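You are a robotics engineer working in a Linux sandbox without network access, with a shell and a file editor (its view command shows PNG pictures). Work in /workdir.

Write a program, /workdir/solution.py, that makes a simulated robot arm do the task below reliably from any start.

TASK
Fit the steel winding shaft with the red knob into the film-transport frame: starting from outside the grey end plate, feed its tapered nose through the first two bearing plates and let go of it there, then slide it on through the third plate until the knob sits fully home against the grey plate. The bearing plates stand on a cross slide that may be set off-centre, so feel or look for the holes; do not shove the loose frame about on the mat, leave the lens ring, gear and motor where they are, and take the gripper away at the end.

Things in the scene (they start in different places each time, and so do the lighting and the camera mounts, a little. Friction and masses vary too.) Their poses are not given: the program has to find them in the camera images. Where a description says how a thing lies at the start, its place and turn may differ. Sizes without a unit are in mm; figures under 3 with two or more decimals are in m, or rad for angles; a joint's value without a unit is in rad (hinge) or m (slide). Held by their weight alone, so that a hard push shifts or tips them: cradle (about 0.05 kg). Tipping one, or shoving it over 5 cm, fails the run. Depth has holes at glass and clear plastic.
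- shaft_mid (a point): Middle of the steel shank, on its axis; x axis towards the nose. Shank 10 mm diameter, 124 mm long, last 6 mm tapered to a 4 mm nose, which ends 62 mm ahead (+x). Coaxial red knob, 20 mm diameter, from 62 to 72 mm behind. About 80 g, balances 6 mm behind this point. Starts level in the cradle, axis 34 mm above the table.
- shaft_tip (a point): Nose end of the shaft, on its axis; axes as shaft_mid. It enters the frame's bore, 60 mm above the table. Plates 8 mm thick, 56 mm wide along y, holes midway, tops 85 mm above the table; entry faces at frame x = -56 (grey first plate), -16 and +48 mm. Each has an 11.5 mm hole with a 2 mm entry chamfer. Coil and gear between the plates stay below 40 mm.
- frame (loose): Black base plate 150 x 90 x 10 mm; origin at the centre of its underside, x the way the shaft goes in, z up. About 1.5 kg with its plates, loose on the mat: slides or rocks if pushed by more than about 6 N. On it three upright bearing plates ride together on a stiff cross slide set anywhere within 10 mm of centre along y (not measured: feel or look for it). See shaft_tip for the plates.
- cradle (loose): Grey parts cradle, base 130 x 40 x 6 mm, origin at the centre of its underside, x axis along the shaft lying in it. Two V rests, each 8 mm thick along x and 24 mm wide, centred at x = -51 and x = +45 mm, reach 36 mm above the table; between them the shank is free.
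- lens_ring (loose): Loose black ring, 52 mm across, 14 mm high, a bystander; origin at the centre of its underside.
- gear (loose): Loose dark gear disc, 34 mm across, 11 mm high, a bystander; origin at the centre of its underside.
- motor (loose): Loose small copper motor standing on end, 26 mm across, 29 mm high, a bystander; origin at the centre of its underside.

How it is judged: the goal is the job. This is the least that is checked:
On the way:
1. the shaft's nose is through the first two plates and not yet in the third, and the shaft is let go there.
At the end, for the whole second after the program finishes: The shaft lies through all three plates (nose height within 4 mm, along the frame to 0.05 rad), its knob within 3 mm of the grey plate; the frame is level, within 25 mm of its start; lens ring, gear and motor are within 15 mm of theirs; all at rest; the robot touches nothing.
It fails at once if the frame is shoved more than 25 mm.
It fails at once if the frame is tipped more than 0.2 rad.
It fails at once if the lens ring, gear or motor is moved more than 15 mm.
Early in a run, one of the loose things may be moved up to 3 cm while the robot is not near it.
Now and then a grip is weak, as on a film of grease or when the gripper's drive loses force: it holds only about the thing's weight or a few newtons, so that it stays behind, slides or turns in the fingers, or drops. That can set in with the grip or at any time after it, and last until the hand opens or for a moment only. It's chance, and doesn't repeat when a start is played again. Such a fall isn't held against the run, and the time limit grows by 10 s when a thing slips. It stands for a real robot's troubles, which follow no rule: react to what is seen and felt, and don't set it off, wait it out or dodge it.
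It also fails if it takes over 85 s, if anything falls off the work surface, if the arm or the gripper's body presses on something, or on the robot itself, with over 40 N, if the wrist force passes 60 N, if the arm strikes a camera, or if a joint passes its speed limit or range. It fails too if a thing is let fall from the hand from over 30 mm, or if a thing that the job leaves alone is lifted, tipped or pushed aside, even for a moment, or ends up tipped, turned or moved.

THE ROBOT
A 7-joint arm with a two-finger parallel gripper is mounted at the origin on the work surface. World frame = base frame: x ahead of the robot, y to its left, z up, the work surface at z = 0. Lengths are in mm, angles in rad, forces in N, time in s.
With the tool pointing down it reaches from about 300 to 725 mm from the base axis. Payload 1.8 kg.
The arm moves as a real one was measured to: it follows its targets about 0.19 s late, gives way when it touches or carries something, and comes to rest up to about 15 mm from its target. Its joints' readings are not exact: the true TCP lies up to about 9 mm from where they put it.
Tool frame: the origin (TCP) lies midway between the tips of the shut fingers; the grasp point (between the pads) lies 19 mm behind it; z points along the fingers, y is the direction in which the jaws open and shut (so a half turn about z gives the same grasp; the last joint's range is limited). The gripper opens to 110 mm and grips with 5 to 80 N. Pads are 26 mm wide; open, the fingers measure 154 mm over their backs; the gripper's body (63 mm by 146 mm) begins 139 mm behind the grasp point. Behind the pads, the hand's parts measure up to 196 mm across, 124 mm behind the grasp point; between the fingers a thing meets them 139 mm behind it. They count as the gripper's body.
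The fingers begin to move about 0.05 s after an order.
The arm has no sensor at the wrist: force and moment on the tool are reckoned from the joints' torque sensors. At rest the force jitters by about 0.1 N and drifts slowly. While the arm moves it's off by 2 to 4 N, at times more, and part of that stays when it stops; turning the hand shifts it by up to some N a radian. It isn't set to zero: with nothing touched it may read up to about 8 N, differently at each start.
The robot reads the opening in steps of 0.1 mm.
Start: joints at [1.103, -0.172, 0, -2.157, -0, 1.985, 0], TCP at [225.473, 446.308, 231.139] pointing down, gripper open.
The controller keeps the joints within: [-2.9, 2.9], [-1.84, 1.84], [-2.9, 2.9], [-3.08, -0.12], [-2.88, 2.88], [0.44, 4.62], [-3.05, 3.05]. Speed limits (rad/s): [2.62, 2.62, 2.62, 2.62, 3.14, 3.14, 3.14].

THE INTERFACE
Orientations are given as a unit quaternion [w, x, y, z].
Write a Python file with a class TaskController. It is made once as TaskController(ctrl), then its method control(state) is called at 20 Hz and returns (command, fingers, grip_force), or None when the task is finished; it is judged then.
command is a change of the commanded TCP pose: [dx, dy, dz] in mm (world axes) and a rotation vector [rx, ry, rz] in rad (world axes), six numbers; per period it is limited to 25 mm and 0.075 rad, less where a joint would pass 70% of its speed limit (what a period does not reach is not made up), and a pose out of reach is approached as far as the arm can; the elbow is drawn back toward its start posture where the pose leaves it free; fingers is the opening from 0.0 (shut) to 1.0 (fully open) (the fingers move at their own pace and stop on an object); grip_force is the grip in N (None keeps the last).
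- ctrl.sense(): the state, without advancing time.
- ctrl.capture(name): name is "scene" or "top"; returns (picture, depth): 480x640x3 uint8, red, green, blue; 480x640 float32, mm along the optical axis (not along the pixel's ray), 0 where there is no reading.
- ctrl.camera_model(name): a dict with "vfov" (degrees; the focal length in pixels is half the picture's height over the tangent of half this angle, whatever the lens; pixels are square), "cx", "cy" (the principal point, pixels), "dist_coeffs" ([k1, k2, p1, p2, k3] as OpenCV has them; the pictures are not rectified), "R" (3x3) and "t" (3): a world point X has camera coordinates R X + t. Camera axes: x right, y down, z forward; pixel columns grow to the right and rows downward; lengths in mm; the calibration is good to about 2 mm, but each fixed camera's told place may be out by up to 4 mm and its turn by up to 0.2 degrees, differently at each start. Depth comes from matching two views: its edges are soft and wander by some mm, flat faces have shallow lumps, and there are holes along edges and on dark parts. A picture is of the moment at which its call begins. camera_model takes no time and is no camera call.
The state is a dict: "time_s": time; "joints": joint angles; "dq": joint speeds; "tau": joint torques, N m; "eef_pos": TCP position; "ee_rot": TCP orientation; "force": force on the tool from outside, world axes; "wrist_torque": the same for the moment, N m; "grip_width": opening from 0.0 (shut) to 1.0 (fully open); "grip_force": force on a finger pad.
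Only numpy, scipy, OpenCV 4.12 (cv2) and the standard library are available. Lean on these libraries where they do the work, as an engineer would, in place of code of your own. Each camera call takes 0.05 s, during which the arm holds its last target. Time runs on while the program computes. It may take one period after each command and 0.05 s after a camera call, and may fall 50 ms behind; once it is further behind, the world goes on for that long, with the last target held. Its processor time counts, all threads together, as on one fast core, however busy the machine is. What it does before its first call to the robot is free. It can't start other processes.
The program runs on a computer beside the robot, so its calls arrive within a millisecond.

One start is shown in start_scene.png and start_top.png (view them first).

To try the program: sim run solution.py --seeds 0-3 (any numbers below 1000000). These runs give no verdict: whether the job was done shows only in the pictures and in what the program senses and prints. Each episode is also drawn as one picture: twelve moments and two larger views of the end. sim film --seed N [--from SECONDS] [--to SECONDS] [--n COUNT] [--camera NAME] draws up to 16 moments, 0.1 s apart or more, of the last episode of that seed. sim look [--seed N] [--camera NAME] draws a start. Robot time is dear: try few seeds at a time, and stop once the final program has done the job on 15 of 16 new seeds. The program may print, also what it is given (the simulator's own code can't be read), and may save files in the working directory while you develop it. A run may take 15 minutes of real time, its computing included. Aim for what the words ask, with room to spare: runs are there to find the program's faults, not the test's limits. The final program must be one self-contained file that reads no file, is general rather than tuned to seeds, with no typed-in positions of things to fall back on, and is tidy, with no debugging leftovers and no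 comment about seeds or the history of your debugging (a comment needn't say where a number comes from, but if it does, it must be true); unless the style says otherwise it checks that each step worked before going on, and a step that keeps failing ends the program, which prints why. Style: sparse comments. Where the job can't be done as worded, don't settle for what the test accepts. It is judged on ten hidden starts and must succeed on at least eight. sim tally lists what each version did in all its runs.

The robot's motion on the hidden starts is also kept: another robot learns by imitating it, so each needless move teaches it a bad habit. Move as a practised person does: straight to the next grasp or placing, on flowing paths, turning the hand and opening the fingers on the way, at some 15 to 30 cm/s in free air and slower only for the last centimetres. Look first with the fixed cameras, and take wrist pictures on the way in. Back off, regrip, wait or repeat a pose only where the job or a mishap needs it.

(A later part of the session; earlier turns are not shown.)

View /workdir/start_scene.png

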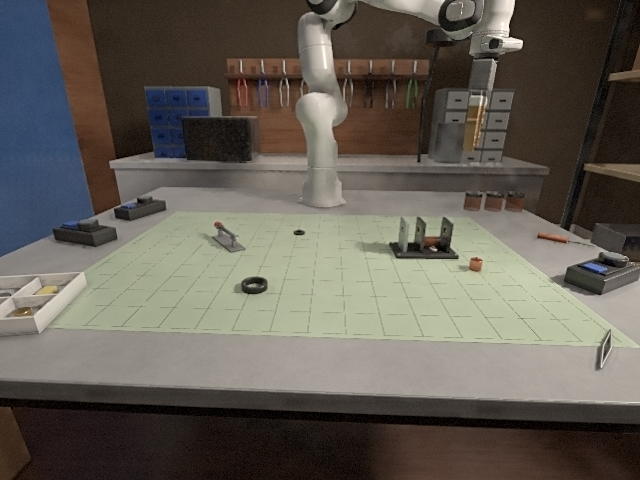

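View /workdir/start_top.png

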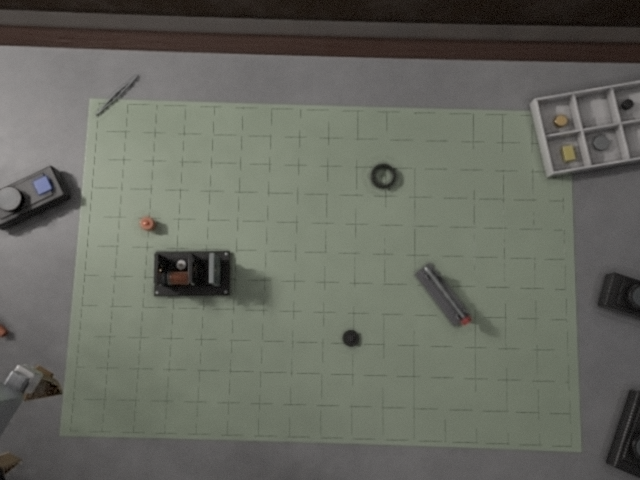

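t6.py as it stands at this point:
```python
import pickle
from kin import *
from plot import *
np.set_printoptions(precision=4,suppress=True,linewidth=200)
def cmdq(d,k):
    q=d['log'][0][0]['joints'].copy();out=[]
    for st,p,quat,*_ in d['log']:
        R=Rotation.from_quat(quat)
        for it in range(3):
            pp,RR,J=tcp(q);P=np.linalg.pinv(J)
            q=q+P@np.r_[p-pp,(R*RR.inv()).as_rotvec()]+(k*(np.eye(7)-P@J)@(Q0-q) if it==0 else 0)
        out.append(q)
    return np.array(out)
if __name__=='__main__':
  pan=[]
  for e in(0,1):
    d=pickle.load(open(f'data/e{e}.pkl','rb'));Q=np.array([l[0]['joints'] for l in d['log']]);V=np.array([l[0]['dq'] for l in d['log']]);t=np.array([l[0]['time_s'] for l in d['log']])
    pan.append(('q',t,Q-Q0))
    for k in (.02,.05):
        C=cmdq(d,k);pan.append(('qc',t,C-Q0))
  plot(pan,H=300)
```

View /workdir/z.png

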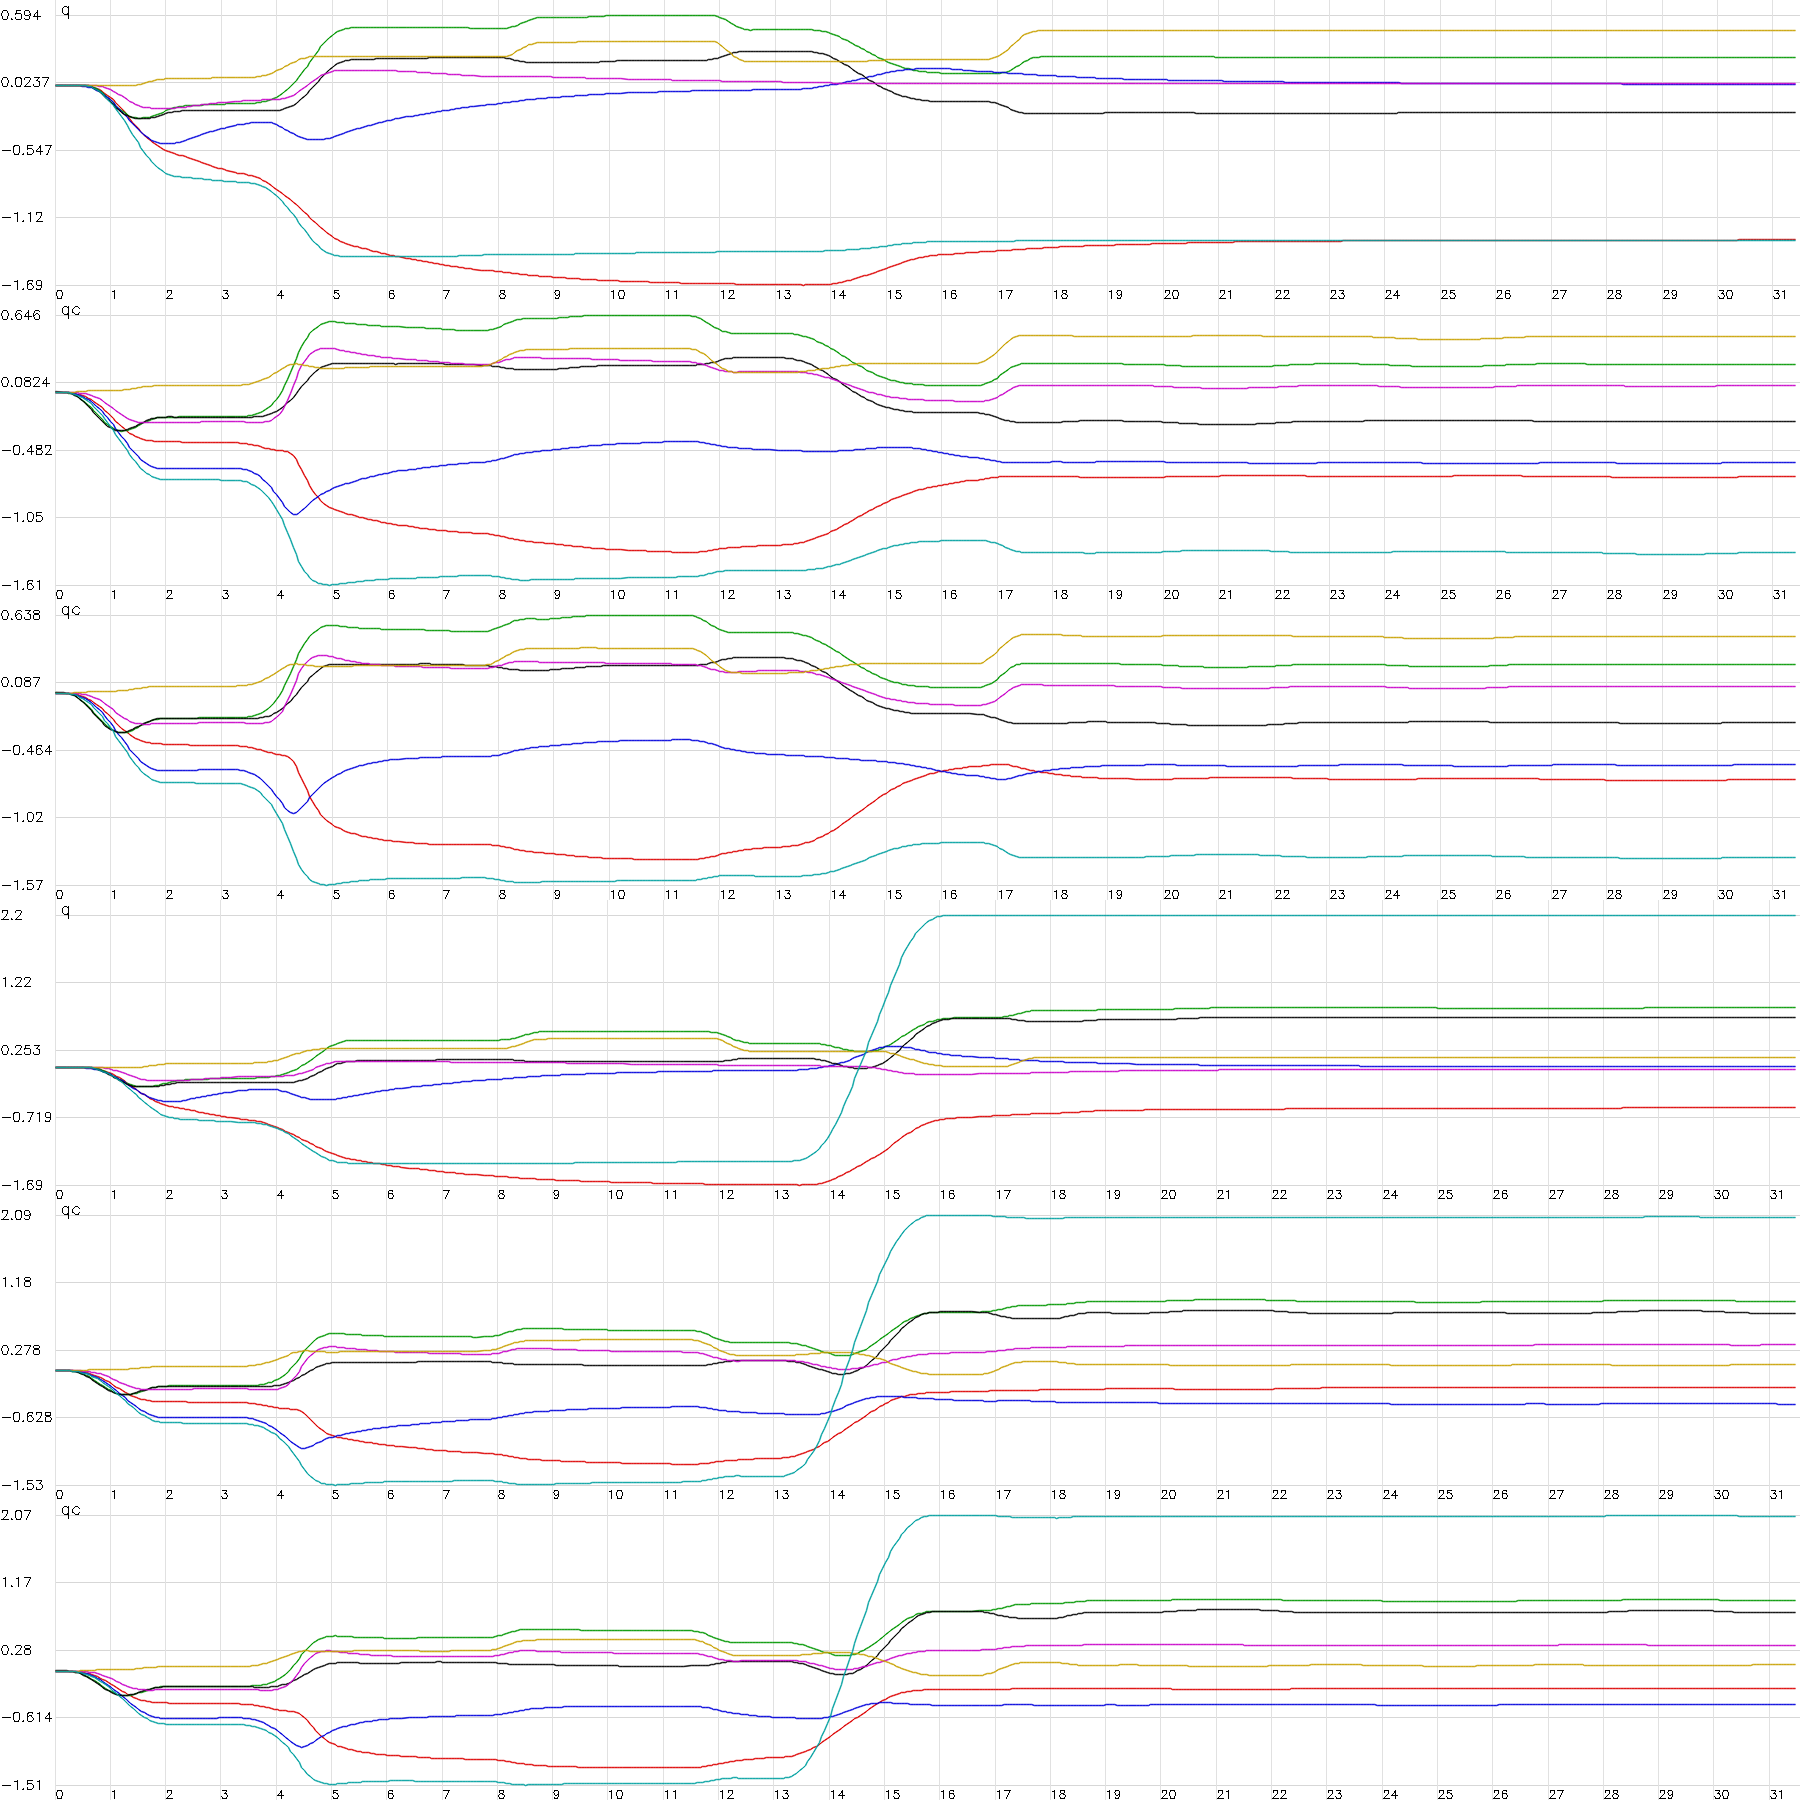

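```bash
cd /workdir; sed -i 's/@(Q0-q) if/@((Q0-q)*np.eye(7)[2]) if/' t6.py; cat > t7.py <<'E'
from t6 import *
D=[pickle.load(open(f'data/e{e}.pkl','rb')) for e in(0,1)]
for k in(.04,.045,.05,.055,.06):
    print(k,[np.abs(cmdq(d,k)-np.array([l[0]['joints'] for l in d['log']]))[200:,2].mean() for d in D])
pan=[];Es=[];Vs=[]
for d in D:
    Q=np.array([l[0]['joints'] for l in d['log']]);V=np.array([l[0]['dq'] for l in d['log']]);t=np.array([l[0]['time_s'] for l in d['log']])
    C=cmdq(d,.05);E=(C[:-2]-Q[2:]);V=V[2:];A=np.gradient(V,axis=0)*20;Es.append(E);Vs.append(V)
    for j in range(7):
        m=abs(V[:,j])>.01
        X=np.c_[V[:,j],np.sign(V[:,j]),A[:,j],np.ones(len(V))][m];c=np.linalg.lstsq(X,E[m,j])[0];print(j+1,c,np.std(X@c-E[m,j]).round(4))
for j in range(7):
    for E,V in zip(Es,Vs):
        m=abs(V[:,j])<.08
        pan.append((f'J{j+1}',V[m,j],1000*E[m,j],None,1))
plot(pan,H=240,cols=2)
E
python3 t7.py
```

View /workdir/z.png

```text
0.04 [np.float64(0.015103604580859574), np.float64(0.01967825671063894)]
0.045 [np.float64(0.019196154272813154), np.float64(0.02518622518123521)]
0.05 [np.float64(0.02228643619869155), np.float64(0.029449484850931774)]
0.055 [np.float64(0.024651283596326547), np.float64(0.03279406132483289)]
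0.06 [np.float64(0.02649327999739747), np.float64(0.03544916327179246)]
1 [ 0.079   0.0375 -0.0083 -0.0114] 0.0166
2 [ 0.1878  0.0157  0.0175 -0.0109] 0.0096
3 [0.0455 0.0323 0.0116 0.0112] 0.0231
4 [ 0.2142  0.0108  0.0123 -0.0097] 0.01
5 [ 0.0645  0.0321  0.0151 -0.0006] 0.0083
6 [ 0.1222  0.0226  0.0101 -0.0045] 0.0071
7 [ 0.1084  0.0251  0.0114 -0.0022] 0.0077
1 [ 0.1105  0.0463 -0.0192 -0.0023] 0.0213
2 [ 0.178   0.0242  0.0153 -0.0048] 0.0153
3 [0.0093 0.0424 0.02   0.0105] 0.0269
4 [0.2142 0.0215 0.0033 0.0104] 0.0308
5 [0.0624 0.0302 0.0157 0.0015] 0.0075
6 [ 0.1083  0.0302  0.0088 -0.0148] 0.0094
7 [0.1612 0.0215 0.0001 0.0099] 0.0213
```

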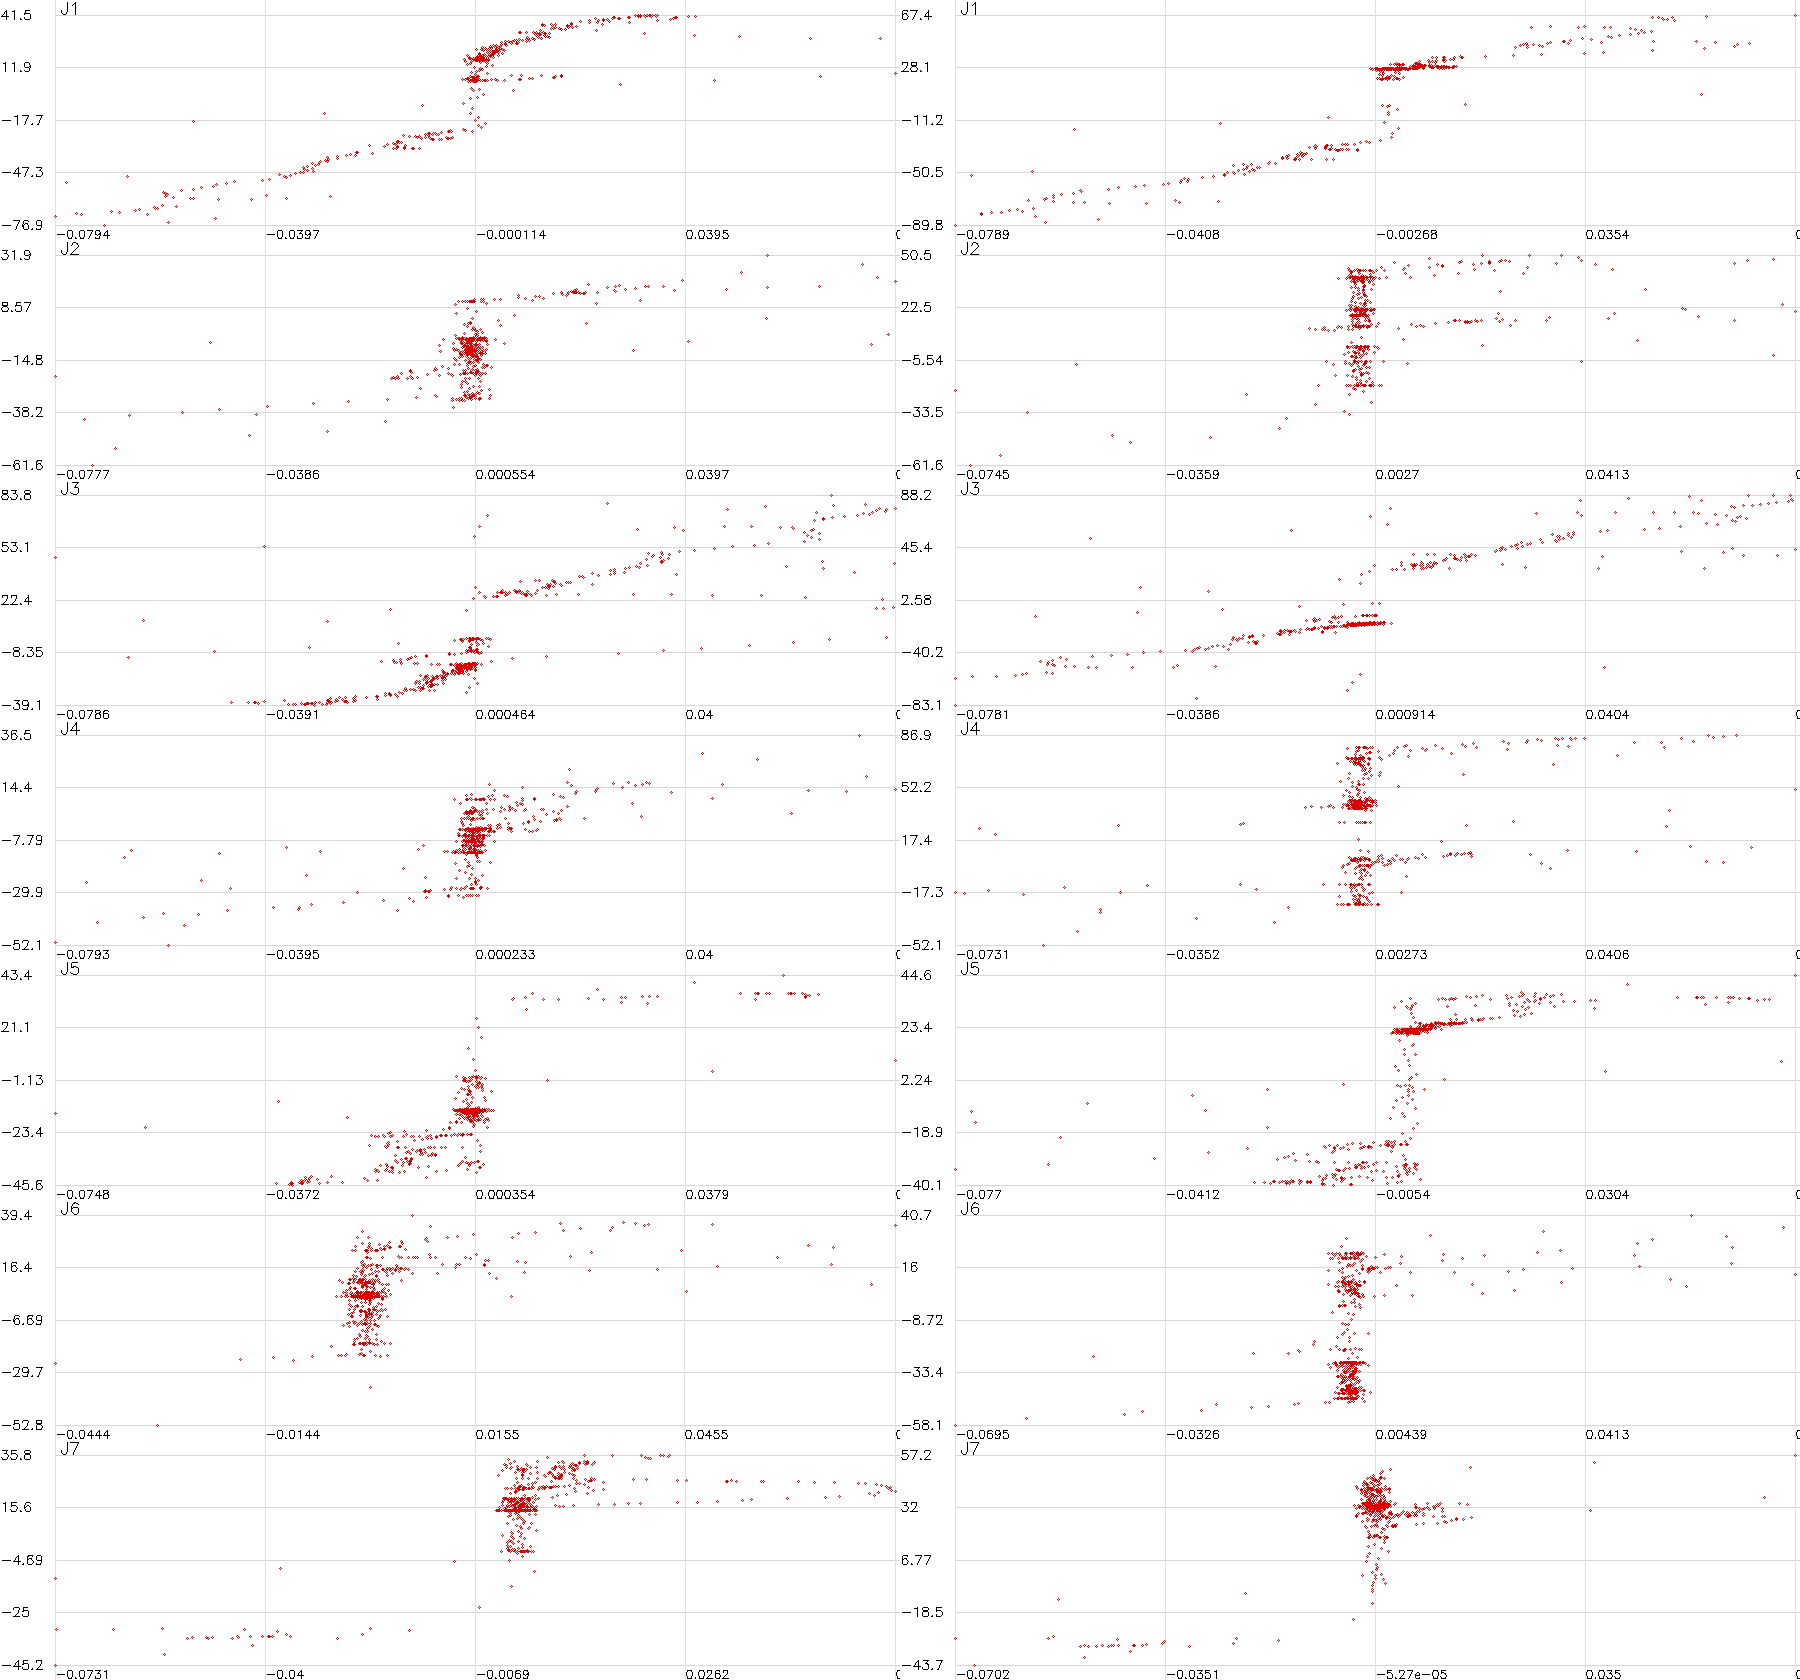

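```bash
cd /workdir; cat >> kin.py <<'E'
LM=[(2.927,(0,-18,-38.6),.018),(2.936,(3,-74,9),.035),(2.245,(41,-5,-29),.018),(2.616,(-46,63,-8.5),.035),(2.327,(-1.6,29,-97),.04),(1.817,(60,-41,-10),.01),(2.0,(0,0,135),.008)]
def mass(q):
    F=fk(q);M=np.eye(7)*.1;Z=np.array([f[:3,2] for f in F]);O=np.array([f[:3,3] for f in F])
    for i,(m,c,I) in enumerate(LM):
        p=F[i][:3,:3]@c+F[i][:3,3];Jv=np.cross(Z,p-O)/1000;Jw=Z.copy();Jv[i+1:]=0;Jw[i+1:]=0
        M+=m*Jv@Jv.T+I*Jw@Jw.T*(.3 if i==6 else .7)
    return M
def jac(q,L=348.3):
    F=fk(q);Z=np.array([f[:3,2] for f in F]);O=np.array([f[:3,3] for f in F]);p=O[-1]+L*Z[-1]
    return np.vstack([np.cross(Z,p-O).T/1000,Z.T])
E
cat > t8.py <<'E'
from t6 import *
from scipy.optimize import least_squares
d=pickle.load(open(f'data/e0.pkl','rb'))
Q=np.array([l[0]['joints'] for l in d['log']]);V=np.array([l[0]['dq'] for l in d['log']]);t=np.array([l[0]['time_s'] for l in d['log']])
A=np.gradient(V,t,axis=0);MA=np.array([mass(q)@a for q,a in zip(Q,A)]);Jf=np.array([jac(q,107) for q in Q]);Jt=np.array([jac(q) for q in Q])
Kq=np.array([40,30,50,25,35,25,10.]);Dq=np.array([4,6,5,5,3,2,1.])
for k in(.02,.025,.03,.035,.04):
  C=cmdq(d,k)
  def tq(x):
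    Cd=np.array([np.interp(t-x[0],t,C[:,j]) for j in range(7)]).T;E=Cd-Q
    Kx=np.array([x[1]]*3+[x[2]]*3);Dx=np.array([x[3]]*3+[x[4]]*3)
    w=Kx*np.einsum('nij,nj->ni',Jf,E)-Dx*np.einsum('nij,nj->ni',Jf,V)
    return Kq*E-x[5]*Dq*V+np.einsum('nij,ni->nj',Jf,w)-x[6]*MA-x[7]*Jt[:,2]*(t>11.8)[:,None]
  def res(x):
    return ((tq(x)-x[8:15]*np.sign(V)-x[15:22]*V-x[22:29])[abs(V)>.008])
  # fixed inertia scale sets the torque unit
  r=least_squares(res,np.r_[.08,0,0,0,0,1,1,.8,np.ones(7)*.7,np.zeros(14)],loss='soft_l1',f_scale=.1,x_scale='jac');print(k,r.cost,r.x)
  if k==.025:
    T=tq(r.x)-r.x[15:22]*V;plot([(f'J{j+1}',t,np.c_[T[:,j],r.x[8+j]*np.sign(V[:,j])*(abs(V[:,j])>.006)+r.x[22+j]]) for j in range(7)])
E
python3 t8.py
```

View /workdir/z.png

```text
0.02 152.19047803334414 [  0.0994  34.6584 -19.0493  27.2558   0.0487  -7.9374   0.0277  -0.6096  -3.0172   0.2758  -3.4177   0.2659  -2.4784   0.1349  -0.2648  39.7769  53.1132  37.2745  45.082   39.9065  20.4285  10.2878
   4.3395  -0.3939  -4.4829  -0.1478   0.5763  -0.0351   0.0941]
0.025 104.06105486934358 [  0.1708 133.0724  -5.8135  29.4198   0.3195 -12.4267  -0.0973  -0.1428  -1.8644   0.411   -2.2188   0.3547  -1.3954   0.4106  -0.0828  50.3308  78.4964  56.0541  65.3058  46.534   27.4319  13.406
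   2.5559  -0.5549  -2.7886  -0.223    0.3216  -0.1309   0.0659]
0.03 64.88139309296055 [  0.1875 203.1603   3.5323  24.4349   1.0122   1.1474  -0.0723   0.2294  -0.7431   0.5198  -1.1218   0.4715  -0.5824   0.5902   0.0756  -8.7819  -2.7747 -11.739   -3.0384   2.4091  -0.7418  -0.2775
   1.405   -0.6122  -1.7267  -0.2266   0.132   -0.1492   0.0709]
0.035 33.977366518134055 [  0.2235 185.6773   6.2977   8.392    0.834   -2.9922  -0.0859   0.2813   0.0868   0.5734  -0.2243   0.4955   0.0238   0.6393   0.1683   6.4717  21.1771   9.4888  16.9546  11.3764   6.215    3.4121
   0.6579  -0.5751  -1.0175  -0.2249   0.004   -0.1301   0.0549]
0.04 16.59805067161255 [  0.1413 187.6914   7.0745  12.7161   0.8107  -0.2619   0.3512   0.4668   0.6618   0.6367   0.4927   0.5664   0.499    0.6478   0.2297   3.1408   7.6387   3.8352   5.75     5.2331   2.3533   1.2339
   0.1801  -0.5056  -0.5217  -0.2994  -0.0542  -0.1194   0.0219]
```

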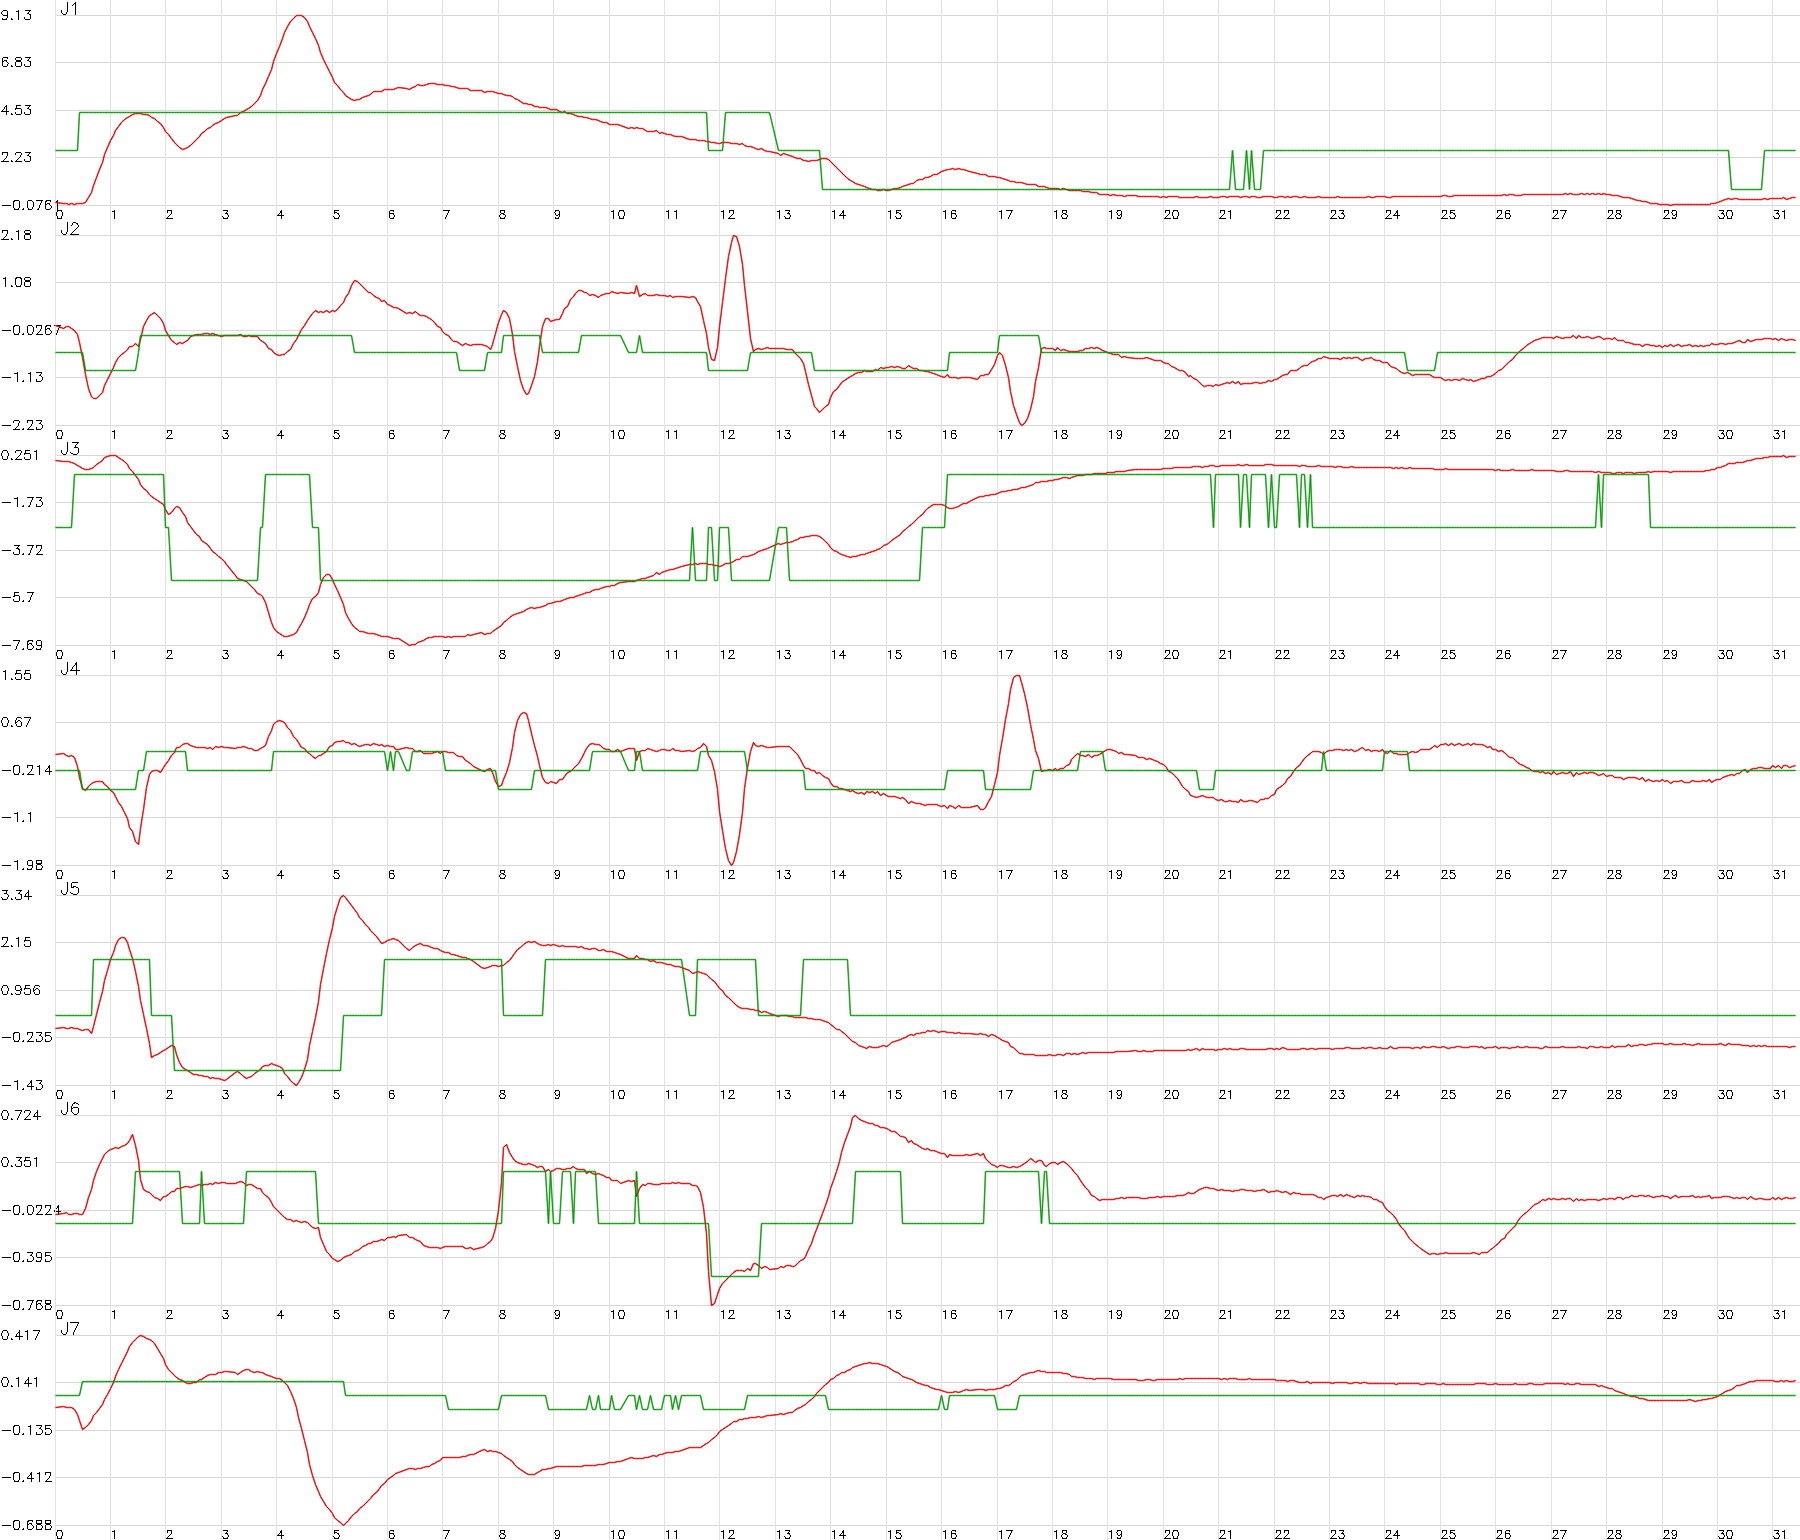

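```bash
cd /workdir; sed -i 's/for k in(.02,.025,.03,.035,.04)/for k in(.042,.045,.048,.05,.053)/; s/if k==.025/if k==.048/; s/x\[5\]\*Dq\*V/Dq*V/; s/x\[15:22\]\*V/0*V/g' t8.py; python3 t8.py
```

View /workdir/z.png

```text
  File "/workdir/t8.py", line 19
    T=tq(r.x)-r.0*V;plot([(f'J{j+1}',t,np.c_[T[:,j],r.x[8+j]*np.sign(V[:,j])*(abs(V[:,j])>.006)+r.x[22+j]]) for j in range(7)])
               ^^
SyntaxError: invalid syntax
```

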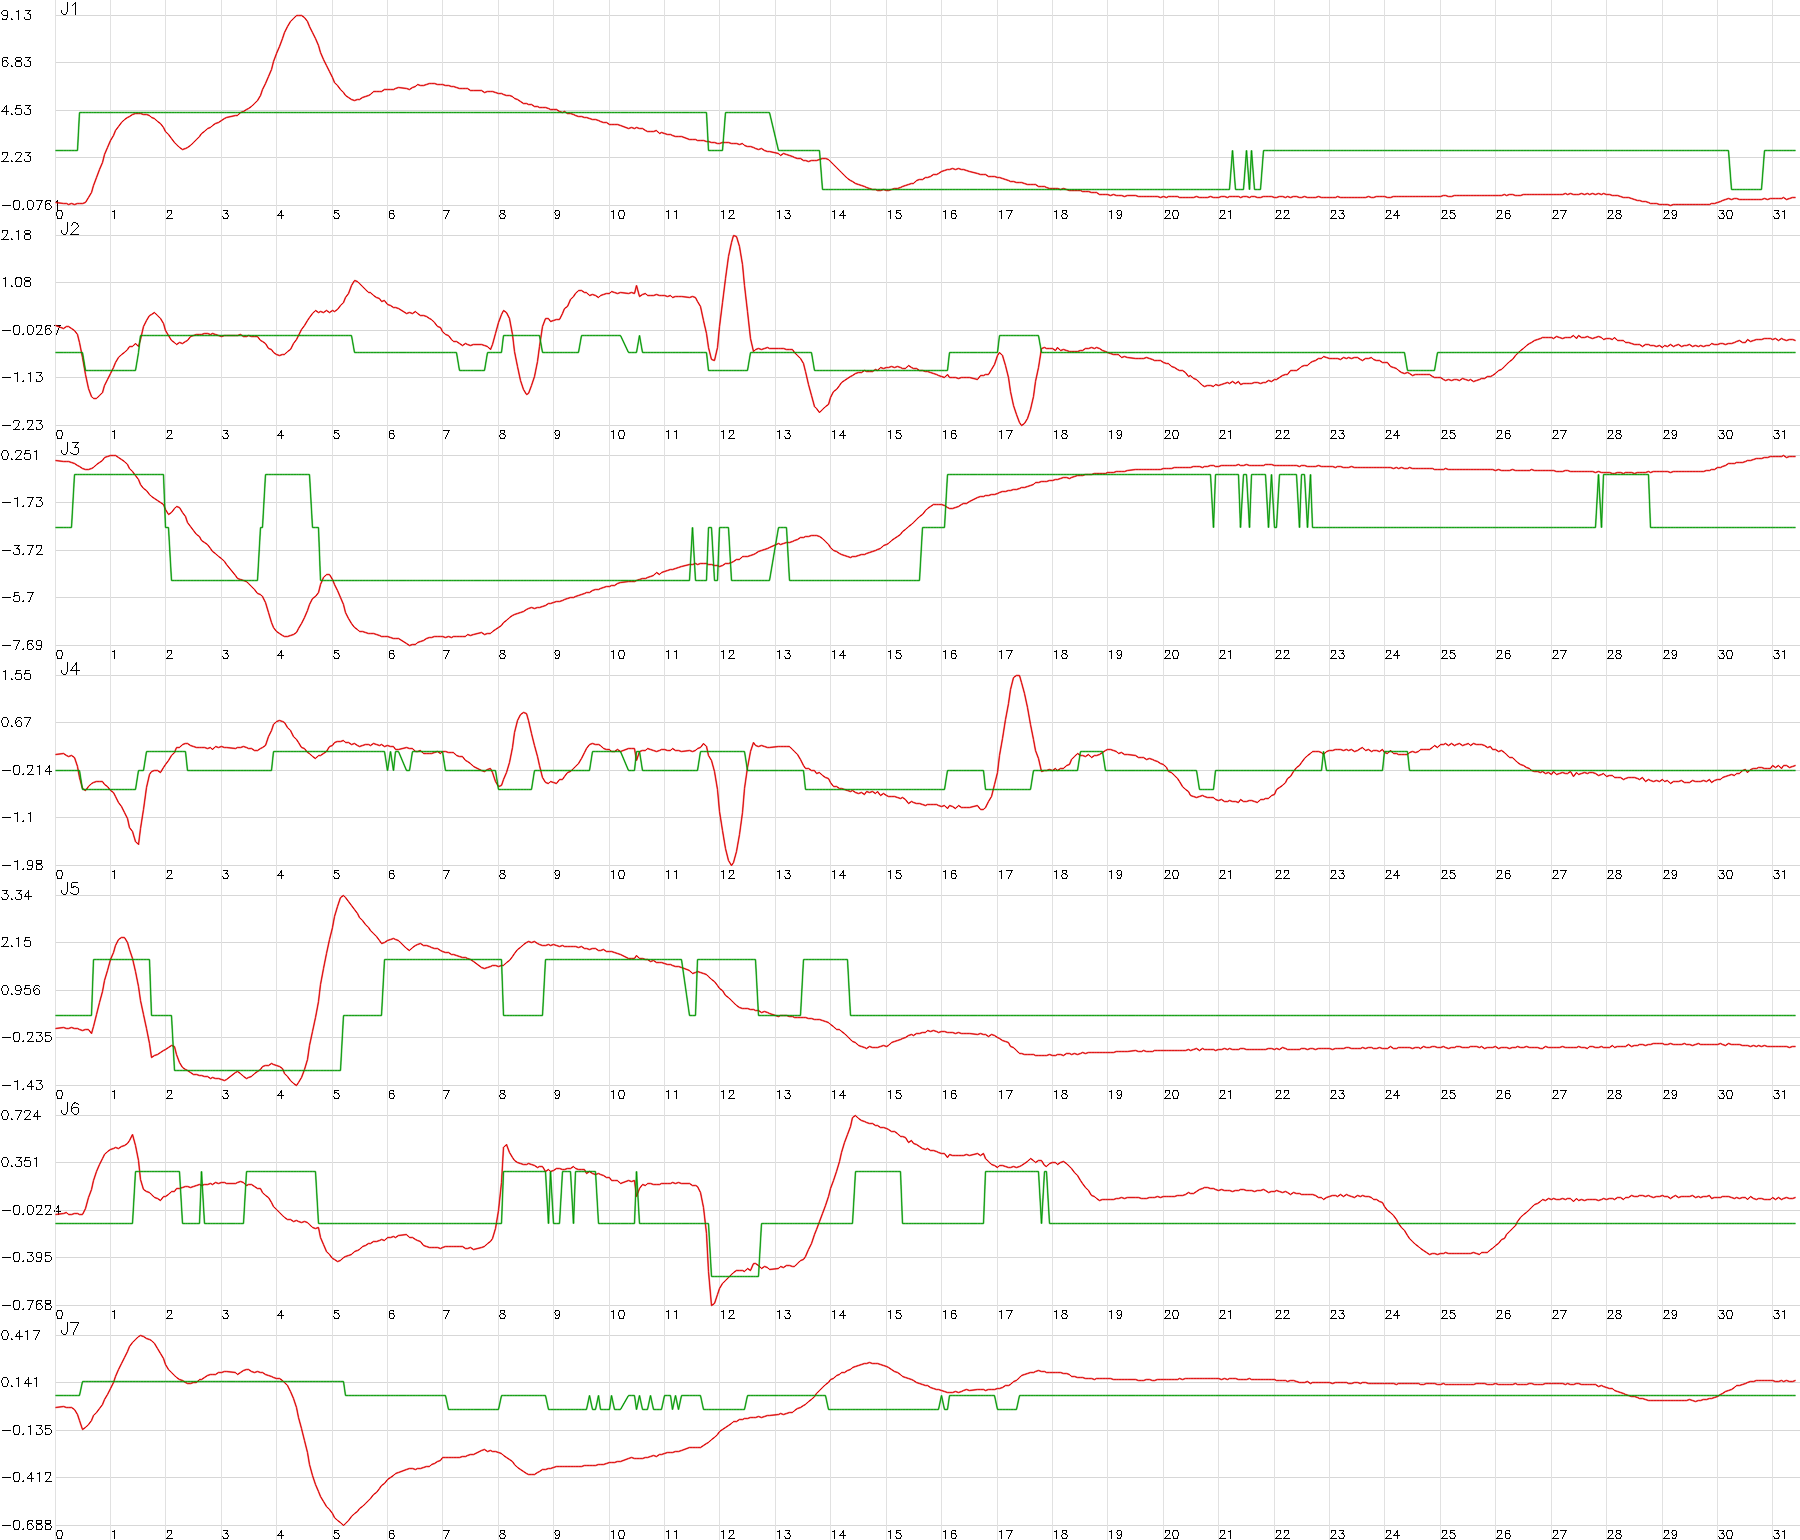

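```bash
cd /workdir; sed -i 's/-r\.0\*V//; s/if k==.048/if k==.045/' t8.py; python3 t8.py
```

View /workdir/z.png

```text
0.042 16.502212535110004 [  0.138  164.1961   5.2569   7.068    0.2567  46.716    0.3432   0.4782   0.8271   0.6719   0.7162   0.5594   0.6913   0.5819   0.2044  46.8756  53.6549  38.9814  -2.2113 -44.8035  -2.157   -8.1027
   0.0716  -0.4367  -0.3506  -0.309   -0.0484  -0.103    0.0196]
0.045 23.312578621030195 [   0.1406  182.9419    6.0885    5.4915    0.1915 -243.3208    0.3607    0.5868    1.1542    0.7265    0.9925    0.6141    0.8296    0.5664    0.2189  -59.5234   80.2216  107.288   -72.6067
   55.9694  194.0593  128.5253   -0.1221   -0.4227   -0.1935   -0.3396   -0.0699   -0.095     0.026 ]
0.048 35.0808027066802 [   0.1389  201.1705    5.788     5.7577   -0.0312 -138.0272    0.3964    0.658     1.4582    0.7836    1.2477    0.6646    0.967     0.5591    0.2198 -245.1349  107.4652 -160.7284   62.3782
  -10.3734  141.0789   -2.1787   -0.2846   -0.4035   -0.0439   -0.3772   -0.0729   -0.0876    0.0296]
0.05 43.47407695404613 [   0.139   196.3774    4.8057    4.578    -0.1854  -30.8143    0.3969    0.6458    1.6294    0.7814    1.4503    0.6693    1.0522    0.5446    0.2146   37.3902   42.4644    9.2205 -123.999
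   41.6744    0.0317   32.8742   -0.374    -0.3832    0.0746   -0.3927   -0.0706   -0.0815    0.032 ]
0.053 56.18856108811745 [  0.1401 188.6269   3.9933   2.4572  -0.285   58.4238   0.3893   0.6325   1.8762   0.7767   1.7496   0.6699   1.1721   0.527    0.2154  82.9711 183.1128   2.5375  60.447  138.067  164.6239  90.7376
  -0.5066  -0.3593   0.2523  -0.4104  -0.0588  -0.0727   0.0336]
```

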